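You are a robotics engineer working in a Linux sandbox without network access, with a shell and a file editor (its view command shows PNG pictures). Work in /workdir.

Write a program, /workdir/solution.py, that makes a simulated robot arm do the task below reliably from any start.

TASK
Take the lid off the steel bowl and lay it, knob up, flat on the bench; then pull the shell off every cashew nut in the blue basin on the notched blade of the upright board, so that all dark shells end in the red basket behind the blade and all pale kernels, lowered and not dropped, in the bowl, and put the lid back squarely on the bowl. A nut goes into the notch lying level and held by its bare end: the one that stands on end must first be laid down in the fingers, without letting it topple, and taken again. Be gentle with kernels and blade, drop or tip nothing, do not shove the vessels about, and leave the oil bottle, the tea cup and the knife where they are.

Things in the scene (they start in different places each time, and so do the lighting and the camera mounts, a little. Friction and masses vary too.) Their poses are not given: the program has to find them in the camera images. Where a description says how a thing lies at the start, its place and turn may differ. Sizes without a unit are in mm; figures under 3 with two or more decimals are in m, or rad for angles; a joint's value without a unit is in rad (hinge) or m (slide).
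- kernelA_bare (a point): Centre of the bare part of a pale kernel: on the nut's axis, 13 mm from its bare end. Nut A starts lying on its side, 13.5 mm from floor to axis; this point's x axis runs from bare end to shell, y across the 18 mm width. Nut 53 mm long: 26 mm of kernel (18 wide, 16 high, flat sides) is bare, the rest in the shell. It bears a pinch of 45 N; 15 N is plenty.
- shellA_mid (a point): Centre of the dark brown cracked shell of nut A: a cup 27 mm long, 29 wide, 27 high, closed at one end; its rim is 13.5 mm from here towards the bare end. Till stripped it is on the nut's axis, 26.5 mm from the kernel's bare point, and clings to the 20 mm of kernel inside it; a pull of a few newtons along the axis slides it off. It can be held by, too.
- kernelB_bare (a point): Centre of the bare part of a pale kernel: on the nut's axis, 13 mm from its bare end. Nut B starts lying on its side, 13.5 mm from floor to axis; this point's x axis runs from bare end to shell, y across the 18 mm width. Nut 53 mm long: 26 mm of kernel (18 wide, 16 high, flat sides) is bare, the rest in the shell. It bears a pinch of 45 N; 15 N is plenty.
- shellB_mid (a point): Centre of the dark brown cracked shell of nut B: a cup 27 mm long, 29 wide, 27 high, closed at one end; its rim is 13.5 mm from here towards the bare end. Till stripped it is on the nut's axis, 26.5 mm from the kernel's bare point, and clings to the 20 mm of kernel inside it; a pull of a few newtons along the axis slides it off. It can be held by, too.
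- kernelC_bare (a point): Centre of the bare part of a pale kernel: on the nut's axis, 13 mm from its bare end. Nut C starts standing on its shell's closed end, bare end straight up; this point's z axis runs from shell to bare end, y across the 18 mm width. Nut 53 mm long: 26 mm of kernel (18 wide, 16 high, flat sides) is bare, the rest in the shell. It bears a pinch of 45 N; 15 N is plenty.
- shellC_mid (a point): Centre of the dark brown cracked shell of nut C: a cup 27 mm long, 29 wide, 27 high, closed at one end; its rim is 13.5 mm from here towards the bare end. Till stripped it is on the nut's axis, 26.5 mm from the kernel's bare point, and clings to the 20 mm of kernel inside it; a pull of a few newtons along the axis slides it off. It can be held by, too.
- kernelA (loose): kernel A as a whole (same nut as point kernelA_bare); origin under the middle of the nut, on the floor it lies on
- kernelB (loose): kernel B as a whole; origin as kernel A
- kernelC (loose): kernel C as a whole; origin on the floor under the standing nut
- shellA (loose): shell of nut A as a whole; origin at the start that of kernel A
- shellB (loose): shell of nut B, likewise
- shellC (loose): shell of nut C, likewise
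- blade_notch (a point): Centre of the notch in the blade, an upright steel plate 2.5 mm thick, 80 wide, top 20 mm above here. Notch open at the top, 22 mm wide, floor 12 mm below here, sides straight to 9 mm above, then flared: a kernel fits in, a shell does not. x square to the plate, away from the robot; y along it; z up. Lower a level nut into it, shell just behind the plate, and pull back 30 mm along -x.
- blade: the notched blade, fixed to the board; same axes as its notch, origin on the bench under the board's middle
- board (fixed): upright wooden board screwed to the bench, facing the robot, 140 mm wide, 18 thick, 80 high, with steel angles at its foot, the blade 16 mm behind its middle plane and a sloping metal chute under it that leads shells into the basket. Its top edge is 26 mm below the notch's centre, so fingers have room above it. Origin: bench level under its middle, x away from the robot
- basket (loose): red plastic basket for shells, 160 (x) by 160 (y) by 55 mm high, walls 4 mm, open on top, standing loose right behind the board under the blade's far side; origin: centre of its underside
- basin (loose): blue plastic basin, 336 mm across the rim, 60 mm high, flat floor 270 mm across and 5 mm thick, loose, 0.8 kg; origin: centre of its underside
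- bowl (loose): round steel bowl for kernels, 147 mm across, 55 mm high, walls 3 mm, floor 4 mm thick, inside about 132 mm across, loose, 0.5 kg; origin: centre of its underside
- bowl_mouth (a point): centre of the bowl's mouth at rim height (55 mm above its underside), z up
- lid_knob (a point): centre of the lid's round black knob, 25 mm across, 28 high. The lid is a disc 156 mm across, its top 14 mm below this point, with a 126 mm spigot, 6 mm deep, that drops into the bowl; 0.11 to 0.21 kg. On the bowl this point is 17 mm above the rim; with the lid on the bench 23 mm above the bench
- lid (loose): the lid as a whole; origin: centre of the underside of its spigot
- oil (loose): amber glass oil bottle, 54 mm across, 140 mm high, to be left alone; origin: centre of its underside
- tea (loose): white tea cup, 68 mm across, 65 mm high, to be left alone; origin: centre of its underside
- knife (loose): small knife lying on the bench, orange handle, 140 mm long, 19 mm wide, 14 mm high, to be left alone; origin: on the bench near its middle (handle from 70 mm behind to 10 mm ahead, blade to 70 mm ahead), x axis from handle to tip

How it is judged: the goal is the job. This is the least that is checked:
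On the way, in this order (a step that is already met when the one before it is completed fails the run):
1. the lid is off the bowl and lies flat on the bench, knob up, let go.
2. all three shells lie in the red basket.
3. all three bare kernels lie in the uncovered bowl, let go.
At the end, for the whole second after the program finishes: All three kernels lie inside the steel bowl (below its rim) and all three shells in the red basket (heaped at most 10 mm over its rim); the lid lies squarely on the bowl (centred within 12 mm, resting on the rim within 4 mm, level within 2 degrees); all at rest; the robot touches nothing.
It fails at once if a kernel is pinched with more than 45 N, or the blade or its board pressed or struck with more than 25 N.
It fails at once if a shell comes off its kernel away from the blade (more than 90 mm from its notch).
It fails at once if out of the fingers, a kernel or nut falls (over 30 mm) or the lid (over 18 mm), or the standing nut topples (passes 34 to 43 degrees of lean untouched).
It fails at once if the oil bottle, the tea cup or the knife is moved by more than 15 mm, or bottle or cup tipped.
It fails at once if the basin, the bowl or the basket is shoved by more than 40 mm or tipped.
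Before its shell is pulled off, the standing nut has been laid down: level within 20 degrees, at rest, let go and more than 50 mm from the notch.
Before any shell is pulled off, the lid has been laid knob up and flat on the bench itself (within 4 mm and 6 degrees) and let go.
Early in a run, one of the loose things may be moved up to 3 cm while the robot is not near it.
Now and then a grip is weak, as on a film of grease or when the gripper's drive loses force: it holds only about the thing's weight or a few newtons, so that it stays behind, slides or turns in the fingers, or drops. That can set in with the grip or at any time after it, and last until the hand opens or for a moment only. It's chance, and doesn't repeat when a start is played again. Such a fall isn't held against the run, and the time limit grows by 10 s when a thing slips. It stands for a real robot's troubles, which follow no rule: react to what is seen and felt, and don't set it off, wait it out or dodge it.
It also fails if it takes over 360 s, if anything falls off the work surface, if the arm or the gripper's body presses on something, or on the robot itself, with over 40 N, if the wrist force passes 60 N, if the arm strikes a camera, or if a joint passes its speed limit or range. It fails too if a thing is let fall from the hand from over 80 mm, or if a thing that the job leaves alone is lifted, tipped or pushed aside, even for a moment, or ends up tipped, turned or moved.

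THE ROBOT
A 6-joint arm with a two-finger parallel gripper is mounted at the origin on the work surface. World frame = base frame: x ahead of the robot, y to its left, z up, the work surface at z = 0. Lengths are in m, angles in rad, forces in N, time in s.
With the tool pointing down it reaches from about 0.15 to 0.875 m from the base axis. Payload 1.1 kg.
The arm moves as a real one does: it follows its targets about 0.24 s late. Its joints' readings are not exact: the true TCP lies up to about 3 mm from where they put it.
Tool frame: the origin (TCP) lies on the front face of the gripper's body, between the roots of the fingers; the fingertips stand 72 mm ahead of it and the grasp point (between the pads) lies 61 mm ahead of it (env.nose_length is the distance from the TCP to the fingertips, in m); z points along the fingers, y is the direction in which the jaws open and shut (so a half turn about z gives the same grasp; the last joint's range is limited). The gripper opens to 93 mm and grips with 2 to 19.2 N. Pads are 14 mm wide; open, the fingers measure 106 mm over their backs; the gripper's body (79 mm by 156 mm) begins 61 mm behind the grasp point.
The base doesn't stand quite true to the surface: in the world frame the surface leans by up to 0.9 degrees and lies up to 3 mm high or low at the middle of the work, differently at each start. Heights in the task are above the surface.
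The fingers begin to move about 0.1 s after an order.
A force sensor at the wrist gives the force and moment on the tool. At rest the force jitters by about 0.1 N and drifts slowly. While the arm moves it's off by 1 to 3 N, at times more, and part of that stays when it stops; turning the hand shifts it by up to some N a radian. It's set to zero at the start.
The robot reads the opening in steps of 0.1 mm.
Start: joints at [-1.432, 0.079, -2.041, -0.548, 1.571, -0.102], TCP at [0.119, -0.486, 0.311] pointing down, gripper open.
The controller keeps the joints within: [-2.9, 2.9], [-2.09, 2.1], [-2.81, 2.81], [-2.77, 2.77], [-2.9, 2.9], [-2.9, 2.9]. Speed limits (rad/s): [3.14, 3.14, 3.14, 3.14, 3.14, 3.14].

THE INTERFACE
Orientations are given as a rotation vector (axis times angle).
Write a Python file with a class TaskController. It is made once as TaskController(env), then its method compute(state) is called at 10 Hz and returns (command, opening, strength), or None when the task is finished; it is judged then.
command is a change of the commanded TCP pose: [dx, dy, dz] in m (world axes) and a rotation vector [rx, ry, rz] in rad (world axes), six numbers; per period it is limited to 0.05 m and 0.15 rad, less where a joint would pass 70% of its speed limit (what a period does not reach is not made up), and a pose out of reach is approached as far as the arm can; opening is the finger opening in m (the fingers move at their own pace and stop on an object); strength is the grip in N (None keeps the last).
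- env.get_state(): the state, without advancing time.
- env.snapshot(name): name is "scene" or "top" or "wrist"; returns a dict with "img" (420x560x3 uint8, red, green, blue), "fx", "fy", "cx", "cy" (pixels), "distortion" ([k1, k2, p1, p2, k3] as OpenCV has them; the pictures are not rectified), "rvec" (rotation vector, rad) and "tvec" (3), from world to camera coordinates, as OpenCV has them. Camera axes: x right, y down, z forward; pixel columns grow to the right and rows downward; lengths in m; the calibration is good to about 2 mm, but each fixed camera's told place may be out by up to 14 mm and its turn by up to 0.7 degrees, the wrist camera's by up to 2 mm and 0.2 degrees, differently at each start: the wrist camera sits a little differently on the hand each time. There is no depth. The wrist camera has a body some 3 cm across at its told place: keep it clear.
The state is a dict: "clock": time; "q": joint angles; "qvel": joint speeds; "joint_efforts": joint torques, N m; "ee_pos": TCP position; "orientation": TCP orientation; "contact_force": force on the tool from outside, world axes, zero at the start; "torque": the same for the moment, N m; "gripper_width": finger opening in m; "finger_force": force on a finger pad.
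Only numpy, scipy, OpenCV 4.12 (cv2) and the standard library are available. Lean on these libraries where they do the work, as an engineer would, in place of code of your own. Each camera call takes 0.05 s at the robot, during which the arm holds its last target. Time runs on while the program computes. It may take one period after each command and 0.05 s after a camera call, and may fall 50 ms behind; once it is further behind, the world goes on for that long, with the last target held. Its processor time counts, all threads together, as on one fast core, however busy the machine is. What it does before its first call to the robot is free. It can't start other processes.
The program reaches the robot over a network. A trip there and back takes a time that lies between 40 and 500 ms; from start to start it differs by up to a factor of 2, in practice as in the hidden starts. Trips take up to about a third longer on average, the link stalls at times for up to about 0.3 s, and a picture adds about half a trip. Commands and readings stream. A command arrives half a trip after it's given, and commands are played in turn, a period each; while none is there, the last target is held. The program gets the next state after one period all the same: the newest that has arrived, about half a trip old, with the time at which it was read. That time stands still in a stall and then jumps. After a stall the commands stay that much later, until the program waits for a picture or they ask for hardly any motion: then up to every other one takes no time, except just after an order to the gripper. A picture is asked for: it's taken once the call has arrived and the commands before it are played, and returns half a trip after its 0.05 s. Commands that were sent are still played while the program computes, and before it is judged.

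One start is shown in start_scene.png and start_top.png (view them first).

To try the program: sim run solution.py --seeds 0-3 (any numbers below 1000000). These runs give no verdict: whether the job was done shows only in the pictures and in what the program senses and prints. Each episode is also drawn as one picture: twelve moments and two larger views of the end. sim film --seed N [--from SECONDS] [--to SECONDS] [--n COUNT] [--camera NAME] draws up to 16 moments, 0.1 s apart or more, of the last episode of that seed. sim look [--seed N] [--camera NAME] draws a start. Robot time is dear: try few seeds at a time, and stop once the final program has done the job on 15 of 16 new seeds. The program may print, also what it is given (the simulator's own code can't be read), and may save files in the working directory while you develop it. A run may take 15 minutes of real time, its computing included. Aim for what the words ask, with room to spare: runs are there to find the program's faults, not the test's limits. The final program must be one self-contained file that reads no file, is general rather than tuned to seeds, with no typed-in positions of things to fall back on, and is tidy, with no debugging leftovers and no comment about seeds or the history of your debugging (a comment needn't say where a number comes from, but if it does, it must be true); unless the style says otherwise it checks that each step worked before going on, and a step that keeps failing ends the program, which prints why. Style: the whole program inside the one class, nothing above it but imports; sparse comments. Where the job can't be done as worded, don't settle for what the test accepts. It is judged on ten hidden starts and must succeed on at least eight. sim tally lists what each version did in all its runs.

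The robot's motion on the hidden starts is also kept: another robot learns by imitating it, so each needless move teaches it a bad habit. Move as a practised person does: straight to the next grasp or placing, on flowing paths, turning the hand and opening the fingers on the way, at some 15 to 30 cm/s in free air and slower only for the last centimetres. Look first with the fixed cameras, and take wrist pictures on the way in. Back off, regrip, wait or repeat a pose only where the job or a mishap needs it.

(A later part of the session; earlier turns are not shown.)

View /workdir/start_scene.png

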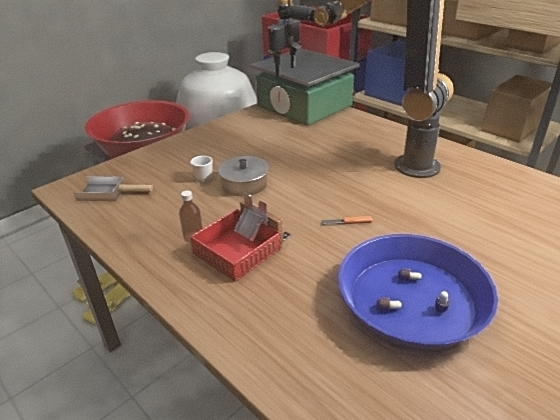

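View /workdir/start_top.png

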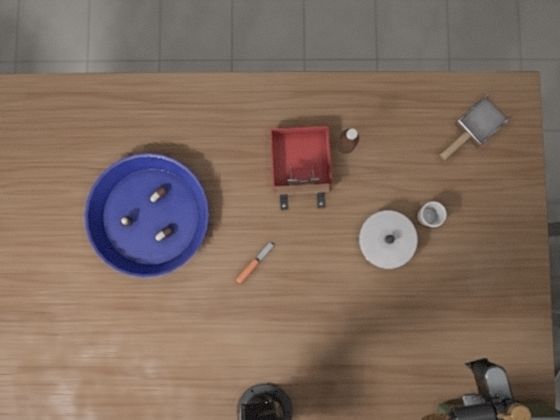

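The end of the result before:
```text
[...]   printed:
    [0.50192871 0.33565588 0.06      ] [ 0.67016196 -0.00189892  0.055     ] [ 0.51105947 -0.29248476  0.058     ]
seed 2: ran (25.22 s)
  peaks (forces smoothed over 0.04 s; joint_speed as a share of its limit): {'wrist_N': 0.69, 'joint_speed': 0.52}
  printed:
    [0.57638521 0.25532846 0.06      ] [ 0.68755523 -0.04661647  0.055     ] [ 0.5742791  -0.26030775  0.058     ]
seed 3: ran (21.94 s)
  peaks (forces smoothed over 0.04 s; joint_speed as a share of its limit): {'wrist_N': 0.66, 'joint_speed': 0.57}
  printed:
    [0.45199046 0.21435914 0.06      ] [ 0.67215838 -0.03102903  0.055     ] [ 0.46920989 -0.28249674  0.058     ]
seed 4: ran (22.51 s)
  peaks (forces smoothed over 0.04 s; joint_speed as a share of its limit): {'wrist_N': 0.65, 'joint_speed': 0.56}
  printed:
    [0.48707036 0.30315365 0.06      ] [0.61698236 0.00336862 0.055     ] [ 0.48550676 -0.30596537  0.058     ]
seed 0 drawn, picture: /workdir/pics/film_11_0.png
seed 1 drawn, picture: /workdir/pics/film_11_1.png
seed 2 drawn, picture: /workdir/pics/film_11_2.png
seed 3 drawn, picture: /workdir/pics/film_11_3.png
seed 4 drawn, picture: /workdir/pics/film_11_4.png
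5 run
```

```bash
cd /workdir; cat > m2.py <<'E'
import pickle,glob,cv2,numpy as np
fs=sorted(glob.glob('d/q_*.pkl'))
D=[pickle.load(open(f,'rb')) for f in fs]
def mos(ims,n=3):
    ims=list(ims)
    while len(ims)%n: ims.append(ims[0]*0)
    return np.vstack([np.hstack(ims[i:i+n]) for i in range(0,len(ims),n)])
if __name__=='__main__':
    cv2.imwrite('d/a.png',mos([p[2]['img'][...,::-1] for p in D[0][0][3:]],4))
    cv2.imwrite('d/b.png',mos([p[2]['img'][...,::-1] for d in D[1:] for p in d[0] if p[0] in('lid','bl2','bl3','basin')],4))
E
python3 m2.py
```

View /workdir/d/a.png

View /workdir/d/b.png

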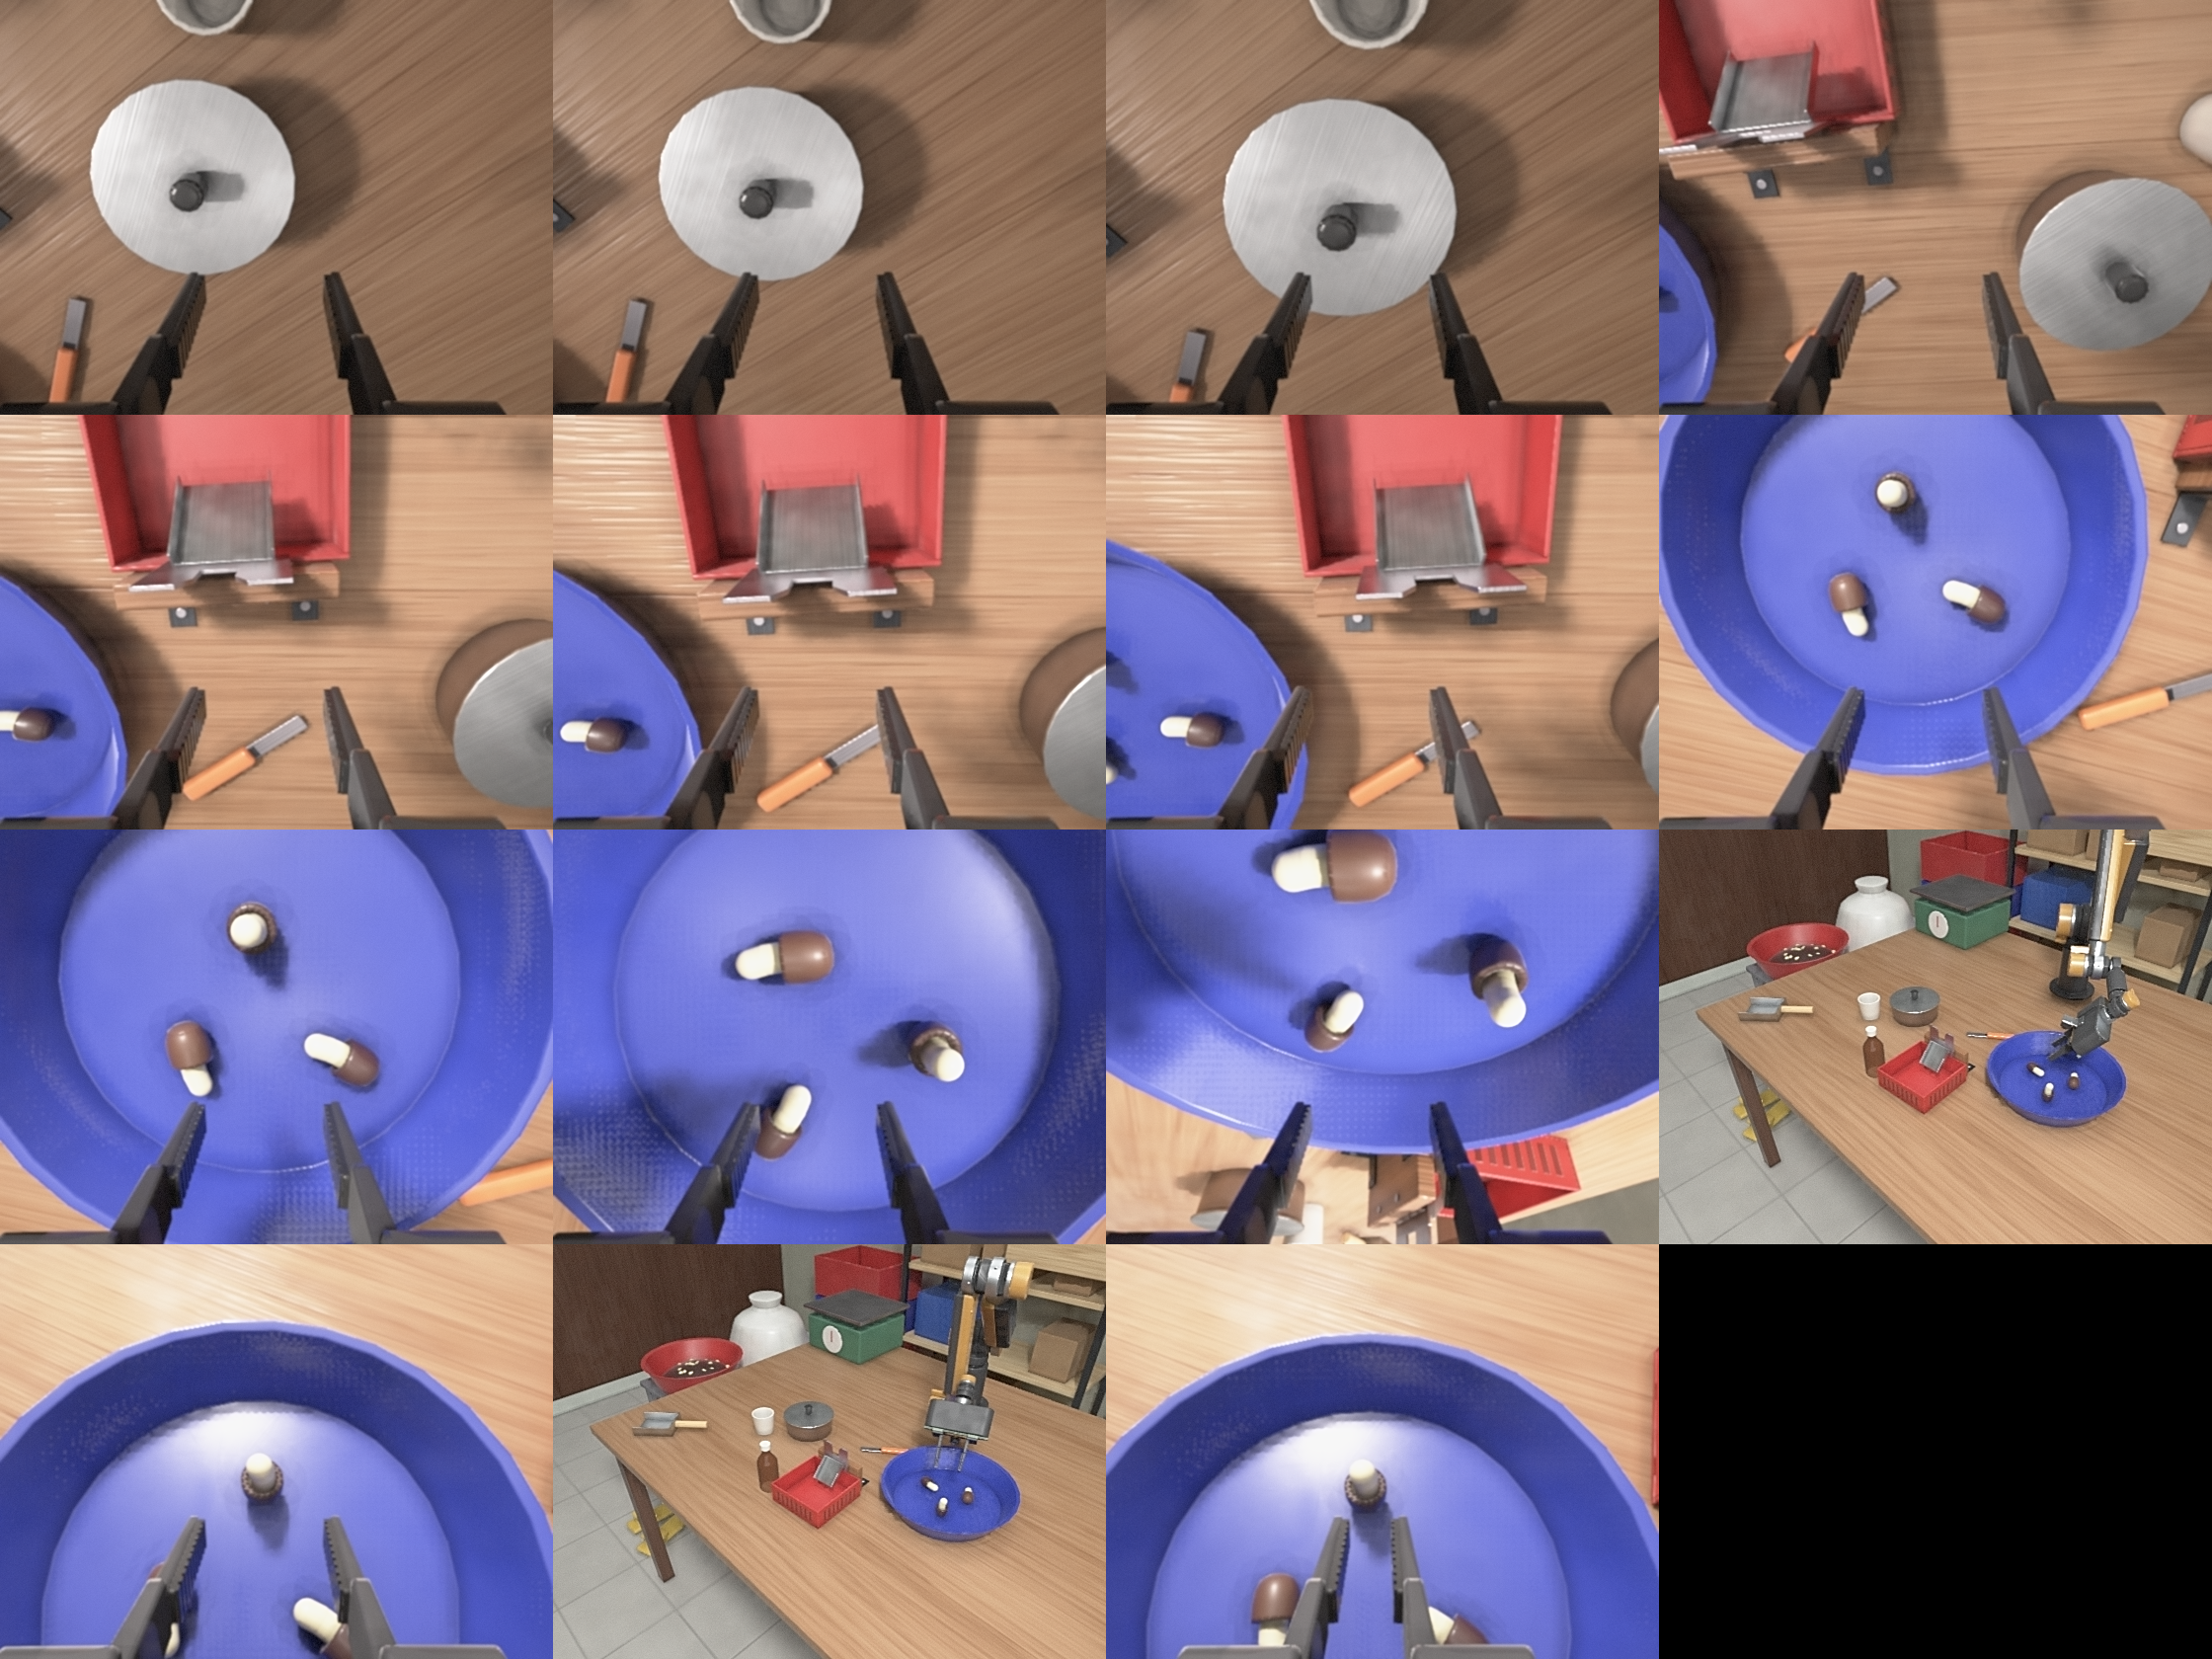

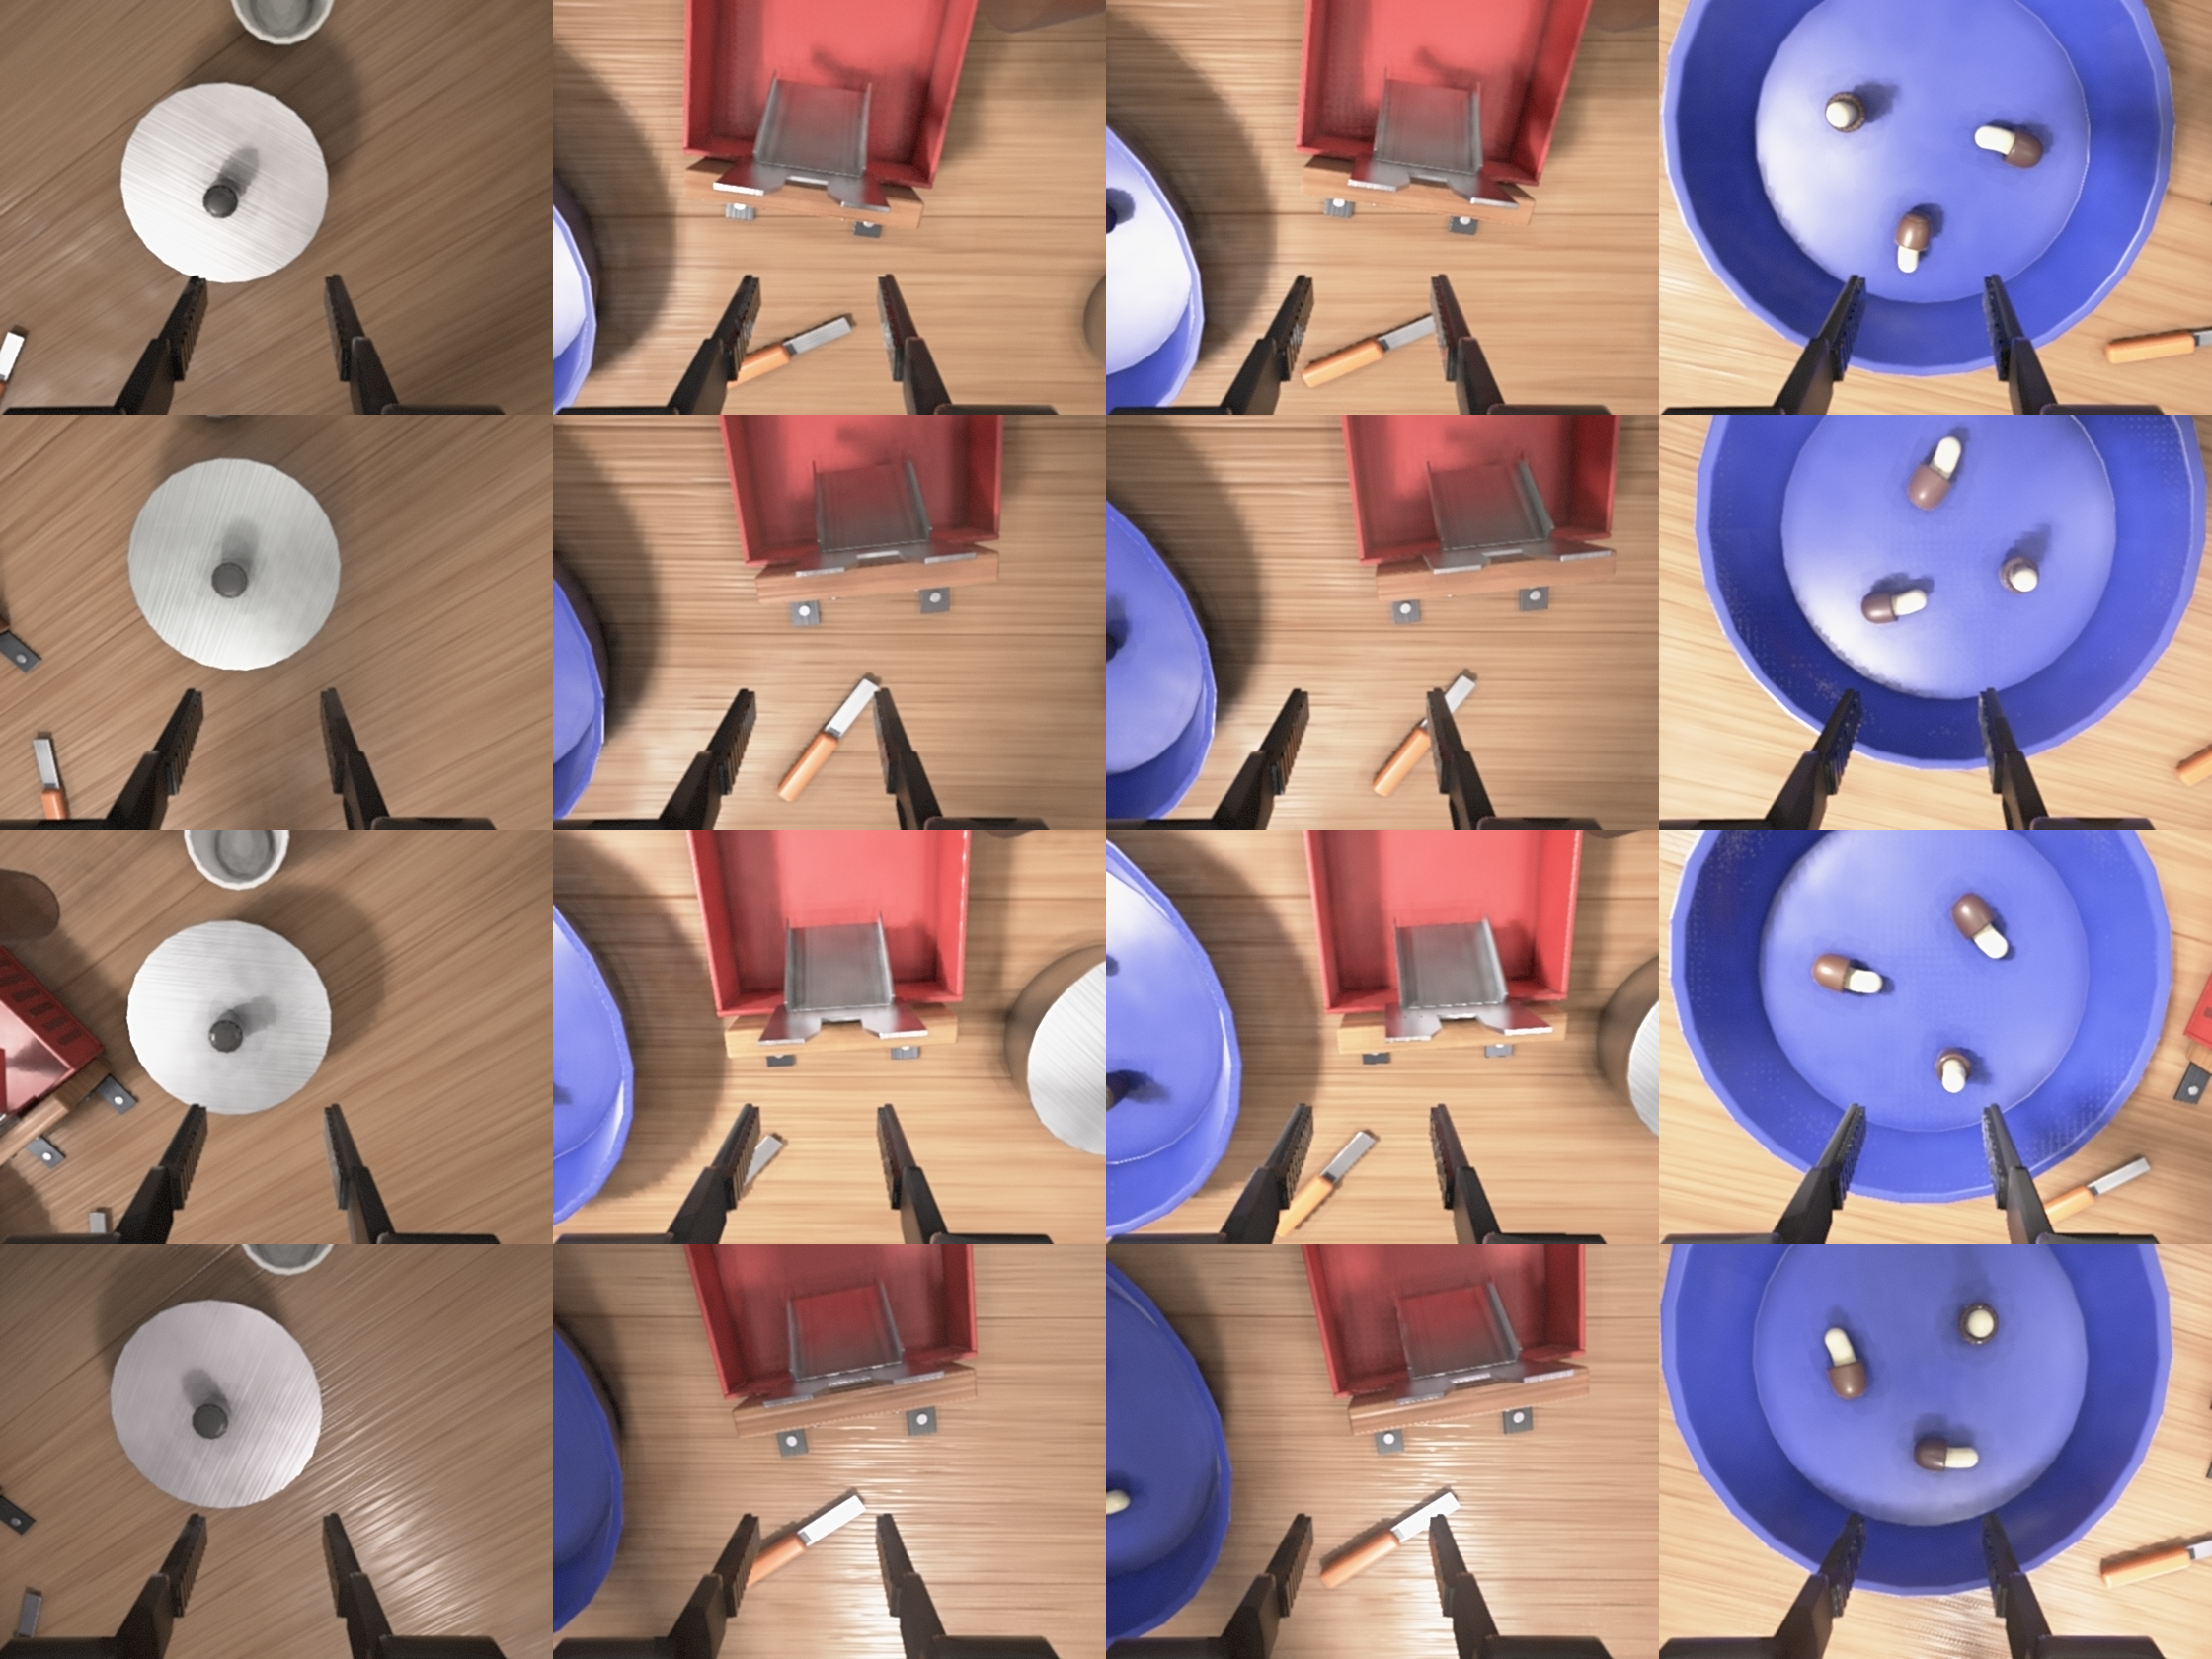

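```bash
cd /workdir; cat > m3.py <<'E'
from m2 import *
from scipy.spatial.transform import Rotation as R
np.set_printoptions(precision=4,suppress=True,linewidth=150)
def P(d,t): return [p for p in d[0] if p[0]==t][0]
out=[]
for d in D:
  for t in ('basin2','basin3','basin4'):
    im=P(d,t)[2]['img']; f=im.astype(int)
    m=((f[...,0]-f[...,2])>5).astype('uint8')
    n,l,s,c=cv2.connectedComponentsWithStats(cv2.morphologyEx(m,cv2.MORPH_CLOSE,np.ones((5,5))))
    for i in range(1,n):
        if 900<s[i,4]<6000 and s[i,1]>3 and s[i,1]+s[i,3]<330 and s[i,0]>3 and s[i,0]+s[i,2]<556:
            out.append(cv2.resize(cv2.getRectSubPix(im,(120,120),tuple(c[i])),None,fx=2.2,fy=2.2,interpolation=cv2.INTER_CUBIC)[...,::-1])
cv2.imwrite('d/a.png',mos(out[:35],7))
cv2.imwrite('d/b.png',mos([cv2.resize(P(d,t)[2]['img'][100:260,100:460],None,fx=2.5,fy=2.5,interpolation=cv2.INTER_CUBIC)[...,::-1] for d in D[:3] for t in ('bl2','bl3')],2))
for d in D[:2]:
  for p in d[0]:
    if p[1]!='wrist': continue
    o=p[2];st=p[3];r=R.from_rotvec(st['orientation']); Rc=R.from_rotvec(o['rvec']); c=-Rc.inv().apply(o['tvec'])
    print(p[0],round(st['clock'],2),(st['ee_pos']+r.apply([0,0,.061])-p[4][:3])*1e3,r.inv().apply(c-st['ee_pos'])*1e3,st['q'],st['contact_force'].round(1),st['gripper_width'])
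print((r.inv()*Rc.inv()).as_rotvec())
# kinematics
from scipy.optimize import least_squares
L=[l[0] for d in D for l in d[1]][::5]
q=np.array([s['q'] for s in L]);X=np.array([s['ee_pos'] for s in L]);O=R.from_rotvec([s['orientation'] for s in L])
for s5 in(1,-1):
  for s6 in (1,-1):
    th=q[:,1]-q[:,2]+q[:,3]-np.pi/2
    for sg in (1,-1):
        M=R.from_euler('ZYX',np.c_[q[:,0],sg*th,np.pi+s5*(q[:,4]-np.pi/2)])*R.from_euler('z',s6*q[:,5:6])
        print(s5,s6,sg,(M.inv()*O).magnitude().max())
for l in D[0][1][:45]:
    st=l[0];r=R.from_rotvec(st['orientation']);print(round(st['clock'],2),l[1][:3],st['ee_pos']+r.apply([0,0,.061]),st['contact_force'].round(1),st['gripper_width'])
E
python3 m3.py
```

View /workdir/d/a.png

View /workdir/d/b.png

```text
start 0.19 [-0.0085  0.0026  0.1268] [ 84.3425   7.099  -70.1712] [-1.4323  0.0787 -2.0417 -0.5476  1.5708 -0.1023] [ 0.1 -0.  -0. ] 0.093114
lid_mv 3.32 [-5.31   -3.4137  1.5882] [ 80.9431  14.6647 -71.3509] [-0.7246  0.2418 -2.002  -0.6728  1.5708 -0.1126] [-0.  -0.5  0.1] 0.050022
lid 4.41 [ 0.0682 -0.6256  0.7995] [ 84.33     7.1033 -70.2054] [-0.7141  0.2491 -1.9951 -0.6735  1.5708 -0.1141] [-1.   0.3 -0.2] 0.050022
lid2 5.17 [-5.6624 -7.2558 15.243 ] [ 82.9588  15.8859 -85.5421] [-0.6522  0.3697 -2.0239 -0.8214  1.5708 -0.0536] [-0.5 -0.7 -0.4] 0.050022
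bl1 6.77 [-3.6428 -8.8096 -2.8723] [ 80.3349  18.5987 -66.3885] [-0.3089  0.2924 -1.9487 -0.6702  1.5708 -0.2794] [-0.6  1.8  0.3] 0.050022
bl2mv 7.68 [ -1.1848 -12.4573   6.629 ] [ 83.0945  18.1501 -75.8694] [-0.1698  0.3493 -1.9741 -0.7516  1.5708 -0.1716] [-2.4 -0.4 -0.3] 0.050022
bl2 8.79 [ 0.0783 -0.6264  0.8058] [ 84.3327   7.1213 -70.2137] [-0.1484  0.3611 -1.9784 -0.7688  1.5708 -0.1483] [-1.5  0.  -0.2] 0.050022
bl3 9.53 [ -0.1873 -15.2549  -2.467 ] [ 84.1875  15.9805 -68.0954] [-0.0672  0.3465 -1.9748 -0.7493  1.5708 -0.0687] [-1.9 -0.   0.9] 0.050022
basin 11.28 [ 5.6    -7.4504  0.7478] [ 87.9533  18.2451 -69.8344] [ 0.3429  0.1458 -2.1994 -0.7754  1.5708  0.0539] [-2.1  0.3 -1. ] 0.050022
basin2 12.17 [-5.5768 -0.341  11.9443] [ 79.2923   5.3314 -88.1748] [ 0.3437  0.3776 -2.1992 -1.0011  1.5708  0.043 ] [-1.9 -0.2 -0.1] 0.050022
basin3 14.85 [ 0.1069 -0.5751  1.015 ] [ 84.0675   9.6557 -70.2014] [ 0.3394  0.4154 -2.1921 -1.0373  1.5708 -1.6342] [-2.1 -2.7  0.1] 0.050022
basin4 16.24 [-0.069  -0.6808 -1.2812] [ 77.3322   7.2053 -73.0769] [ 0.566   0.4524 -2.1482 -0.9246  0.933  -1.3984] [-1.1 -2.2  1. ] 0.050022
basin5 18.99 [ 1.5746 -0.7875  0.3949] [ 88.1815   7.7591 -67.3205] [ 0.3041  0.8386 -2.4005 -2.4798  1.6599 -0.0919] [-1.7  0.1 -0.8] 0.050022
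fing 20.53 [ 0.0137 -0.6344  0.7334] [ 84.3237   7.0987 -70.1893] [ 0.3149  0.8681 -2.3961 -2.5398  1.6347 -0.0584] [-1.7 -0.2 -0.6] 0.018018
start 0.18 [ 0.0094  0.0046 -0.0113] [ 84.328    7.1027 -70.2028] [-1.4323  0.0793 -2.0405 -0.5476  1.5708 -0.1023] [0.  0.1 0. ] 0.093114
lid_mv 3.2 [-5.8286 -2.7707  1.2426] [ 80.3704  14.8748 -71.451 ] [-0.7534  0.2797 -1.952  -0.6607  1.5708 -0.1404] [-4.4 -1.1 -0.1] 0.050022
lid 4.26 [ 0.0265 -0.1705  0.4105] [ 84.3253   7.1075 -70.2003] [-0.7427  0.2877 -1.9441 -0.661   1.5708 -0.1427] [-4.5 -0.7 -0.1] 0.050022
lid2 5.04 [-5.4515 -6.3075 13.8021] [ 82.8827  16.3817 -86.4139] [-0.6816  0.404  -1.975  -0.8066  1.5708 -0.0829] [-4.4 -1.2 -1.2] 0.050022
bl1 6.79 [-4.0469 -9.2341 -2.9619] [ 80.9841  16.584  -67.4567] [-0.2645  0.3255 -1.9021 -0.6565  1.5708 -0.2388] [-6.8 -3.7 -0.3] 0.050022
bl2mv 7.69 [ -1.0928 -10.291    5.3463] [ 82.6872  21.9569 -77.9184] [-0.1246  0.3896 -1.9174 -0.7352  1.5708 -0.1263] [-7.7 -2.7  0.3] 0.050022
bl2 8.71 [ 0.0386 -0.1682  0.4184] [ 84.3293   7.1228 -70.2093] [-0.1068  0.4002 -1.9196 -0.7491  1.5708 -0.1068] [-6.8 -3.6  0.1] 0.050022
bl3 9.59 [ 0.0512 -6.7478 -0.9852] [ 84.2875  24.5366 -66.4529] [-0.0142  0.3877 -1.9077 -0.7245  1.5708 -0.0159] [-5.7 -3.6  0.7] 0.050022
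basin 11.57 [ 2.2091 -8.2824  0.3549] [ 83.9621  16.8639 -70.3611] [ 0.4676  0.3973 -1.8535 -0.6806  1.5708  0.1761] [-7.9 -4.7 -0. ] 0.050022
basin2 12.43 [-5.6743  0.3501 13.8257] [ 79.9293   5.4967 -85.8808] [ 0.4639  0.5807 -1.8247 -0.8306  1.5708  0.1633] [-8.  -4.8  0.1] 0.050022
basin3 15.15 [ 0.0941 -0.0798  0.6996] [ 83.9967  10.3541 -70.2058] [ 0.4591  0.6144 -1.8166 -0.8608  1.5708 -1.5207] [ -1.9 -11.8   0. ] 0.050022
basin4 16.38 [-0.0183 -0.7934 -2.4229] [ 78.9005   7.2097 -72.481 ] [ 0.6349  0.651  -1.7341 -0.661   0.9554 -1.3145] [ -2.1 -12.3   3.2] 0.050022
basin5 19.17 [ 1.133  -0.2633  0.0672] [ 89.1606   7.8959 -66.7731] [ 0.4675  0.8658 -2.0601 -2.1723  1.5402  0.0219] [-5.6 -5.4 -3.7] 0.050022
fing 20.72 [-0.0492 -0.1691  0.325 ] [ 84.3378   7.1085 -70.1952] [ 0.4766  0.8848 -2.057  -2.2177  1.5135  0.0487] [-5.1 -4.8 -3.9] 0.018018
[-0.2559 -0.2543  1.5553]
1 1 1 1.1984378282706897e-15
1 1 -1 1.693390356127312
1 -1 1 3.100413817377144
1 -1 -1 3.1008239139326563
-1 1 1 1.3912830601861035
-1 1 -1 1.6963670457429587
-1 -1 1 3.1011110789446197
-1 -1 -1 3.101111104292782
0.0 [ 0.1209 -0.484   0.2489] [ 0.1192 -0.485   0.2491] [0. 0. 0.] 0.093114
0.82 [ 0.126  -0.4813  0.2481] [ 0.1192 -0.485   0.2493] [-0.  -0.1  0.1] 0.093114
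0.92 [ 0.1341 -0.4769  0.2468] [ 0.1192 -0.485   0.2493] [-0.1  0.1 -0. ] 0.093114
1.02 [ 0.1449 -0.4711  0.2452] [ 0.1192 -0.4849  0.2493] [-0.1  0.  -0. ] 0.088326
1.1 [ 0.158  -0.464   0.2432] [ 0.1199 -0.4849  0.2495] [ 0.1 -0.  -0.3] 0.06804
1.22 [ 0.1732 -0.4559  0.2408] [ 0.1236 -0.4832  0.2494] [-0.7 -0.4 -0.5] 0.05166
1.31 [ 0.1901 -0.4468  0.2383] [ 0.1291 -0.4804  0.2485] [ 0.1 -0.3  0.1] 0.050274
1.42 [ 0.2084 -0.4369  0.2354] [ 0.1383 -0.4755  0.247 ] [ 0.6 -0.5  0.2] 0.050022
1.52 [ 0.2278 -0.4264  0.2325] [ 0.1495 -0.4696  0.2454] [-1.3 -1.  -1. ] 0.050022
1.61 [ 0.2481 -0.4155  0.2293] [ 0.1616 -0.4633  0.2435] [-1.  -0.9  2.1] 0.050022
1.71 [ 0.2688 -0.4043  0.2262] [ 0.1767 -0.4553  0.2413] [ 1.2 -0.1  1.4] 0.050022
1.79 [ 0.2896 -0.3931  0.223 ] [ 0.1905 -0.448   0.2392] [ 0.6 -1.4  0.4] 0.050022
1.9 [ 0.3103 -0.382   0.2198] [ 0.2099 -0.4376  0.2368] [ 0.  -1.3 -2.4] 0.050022
2.01 [ 0.3306 -0.3711  0.2167] [ 0.2307 -0.4266  0.2345] [-1.   1.3  0.2] 0.050022
2.11 [ 0.35   -0.3606  0.2137] [ 0.2506 -0.416   0.2316] [-2.2  1.3  0.7] 0.050022
2.22 [ 0.3683 -0.3507  0.2109] [ 0.2714 -0.4046  0.2282] [-0.2 -0.4  0.7] 0.050022
2.3 [ 0.3852 -0.3416  0.2083] [ 0.2865 -0.3956  0.2251] [ 1.7 -0.5 -0.3] 0.050022
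2.39 [ 0.4004 -0.3334  0.206 ] [ 0.3039 -0.3859  0.2221] [-2.4  0.3  2.7] 0.050022
2.52 [ 0.4135 -0.3263  0.2039] [ 0.3282 -0.3728  0.2185] [-2.2 -0.1  0.3] 0.050022
2.62 [ 0.4243 -0.3205  0.2023] [ 0.3471 -0.3626  0.2156] [-0.4  0.6 -2. ] 0.050022
2.71 [ 0.4324 -0.3162  0.201 ] [ 0.3636 -0.3536  0.213 ] [ 0.1 -0.1 -1.2] 0.050022
2.82 [ 0.4374 -0.3134  0.2003] [ 0.3817 -0.3436  0.2103] [-0.5  0.6 -0.4] 0.050022
2.92 [ 0.4392 -0.3125  0.2   ] [ 0.3967 -0.3353  0.2079] [-1.1  0.3 -1.2] 0.050022
3.02 [ 0.4392 -0.3125  0.2   ] [ 0.4098 -0.3284  0.2059] [-1.  -0.3 -0.3] 0.050022
3.42 [ 0.4392 -0.3125  0.2   ] [ 0.4368 -0.3144  0.2011] [-1.3  0.4 -0. ] 0.050022
3.52 [ 0.4392 -0.3125  0.2   ] [ 0.438  -0.3138  0.201 ] [-0.9  0.3 -0.3] 0.050022
3.59 [ 0.4392 -0.3125  0.2   ] [ 0.4385 -0.3136  0.201 ] [-0.9  0.3 -0. ] 0.050022
3.72 [ 0.4392 -0.3125  0.2   ] [ 0.4389 -0.3134  0.2009] [-0.9  0.1 -0.1] 0.050022
3.83 [ 0.4392 -0.3125  0.2   ] [ 0.4391 -0.3133  0.2009] [-0.9  0.3 -0.2] 0.050022
3.93 [ 0.4392 -0.3125  0.2   ] [ 0.4392 -0.3132  0.2009] [-0.9  0.4 -0.1] 0.050022
4.03 [ 0.4392 -0.3125  0.2   ] [ 0.4392 -0.3132  0.2008] [-0.9  0.2 -0.2] 0.050022
4.12 [ 0.4423 -0.3094  0.1927] [ 0.4393 -0.3131  0.2008] [-1.   0.3 -0.1] 0.050022
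4.5 [ 0.4498 -0.3019  0.1754] [ 0.4393 -0.3131  0.2008] [-1.   0.2 -0.2] 0.050022
4.61 [ 0.4586 -0.2931  0.1546] [ 0.4393 -0.3131  0.2008] [-1.   0.2 -0.1] 0.050022
4.68 [ 0.4661 -0.2856  0.1373] [ 0.4396 -0.3131  0.2007] [-1.   0.2  0.1] 0.050022
4.8 [ 0.4692 -0.2825  0.13  ] [ 0.4425 -0.312   0.1975] [-1.1  0.1 -1. ] 0.050022
4.89 [ 0.4705 -0.2796  0.1312] [ 0.4464 -0.3081  0.188 ] [-1.   1.9 -0.3] 0.050022
5.27 [ 0.4742 -0.2716  0.1345] [ 0.4664 -0.2864  0.1377] [ 0.2 -0.1 -1.1] 0.050022
5.34 [ 0.4797 -0.2593  0.1395] [ 0.4678 -0.285   0.1348] [-0.9  0.3 -0. ] 0.050022
5.47 [ 0.4868 -0.2438  0.1458] [ 0.469  -0.2837  0.1327] [-0.9  0.3 -0.5] 0.050022
5.56 [ 0.4949 -0.2259  0.1531] [ 0.4698 -0.2822  0.1325] [-0.2 -0.3 -0.6] 0.050022
5.68 [ 0.5037 -0.2066  0.161 ] [ 0.4725 -0.2759  0.1331] [-1.5  0.2  0.4] 0.050022
5.78 [ 0.5127 -0.1869  0.169 ] [ 0.4764 -0.2676  0.1365] [-1.  -1.  -0.4] 0.050022
5.88 [ 0.5214 -0.1676  0.1769] [ 0.4815 -0.256   0.1411] [-2.8  2.1  0.2] 0.050022
5.97 [ 0.5296 -0.1497  0.1842] [ 0.4872 -0.2425  0.1462] [-0.5  1.6 -0.3] 0.050022
```

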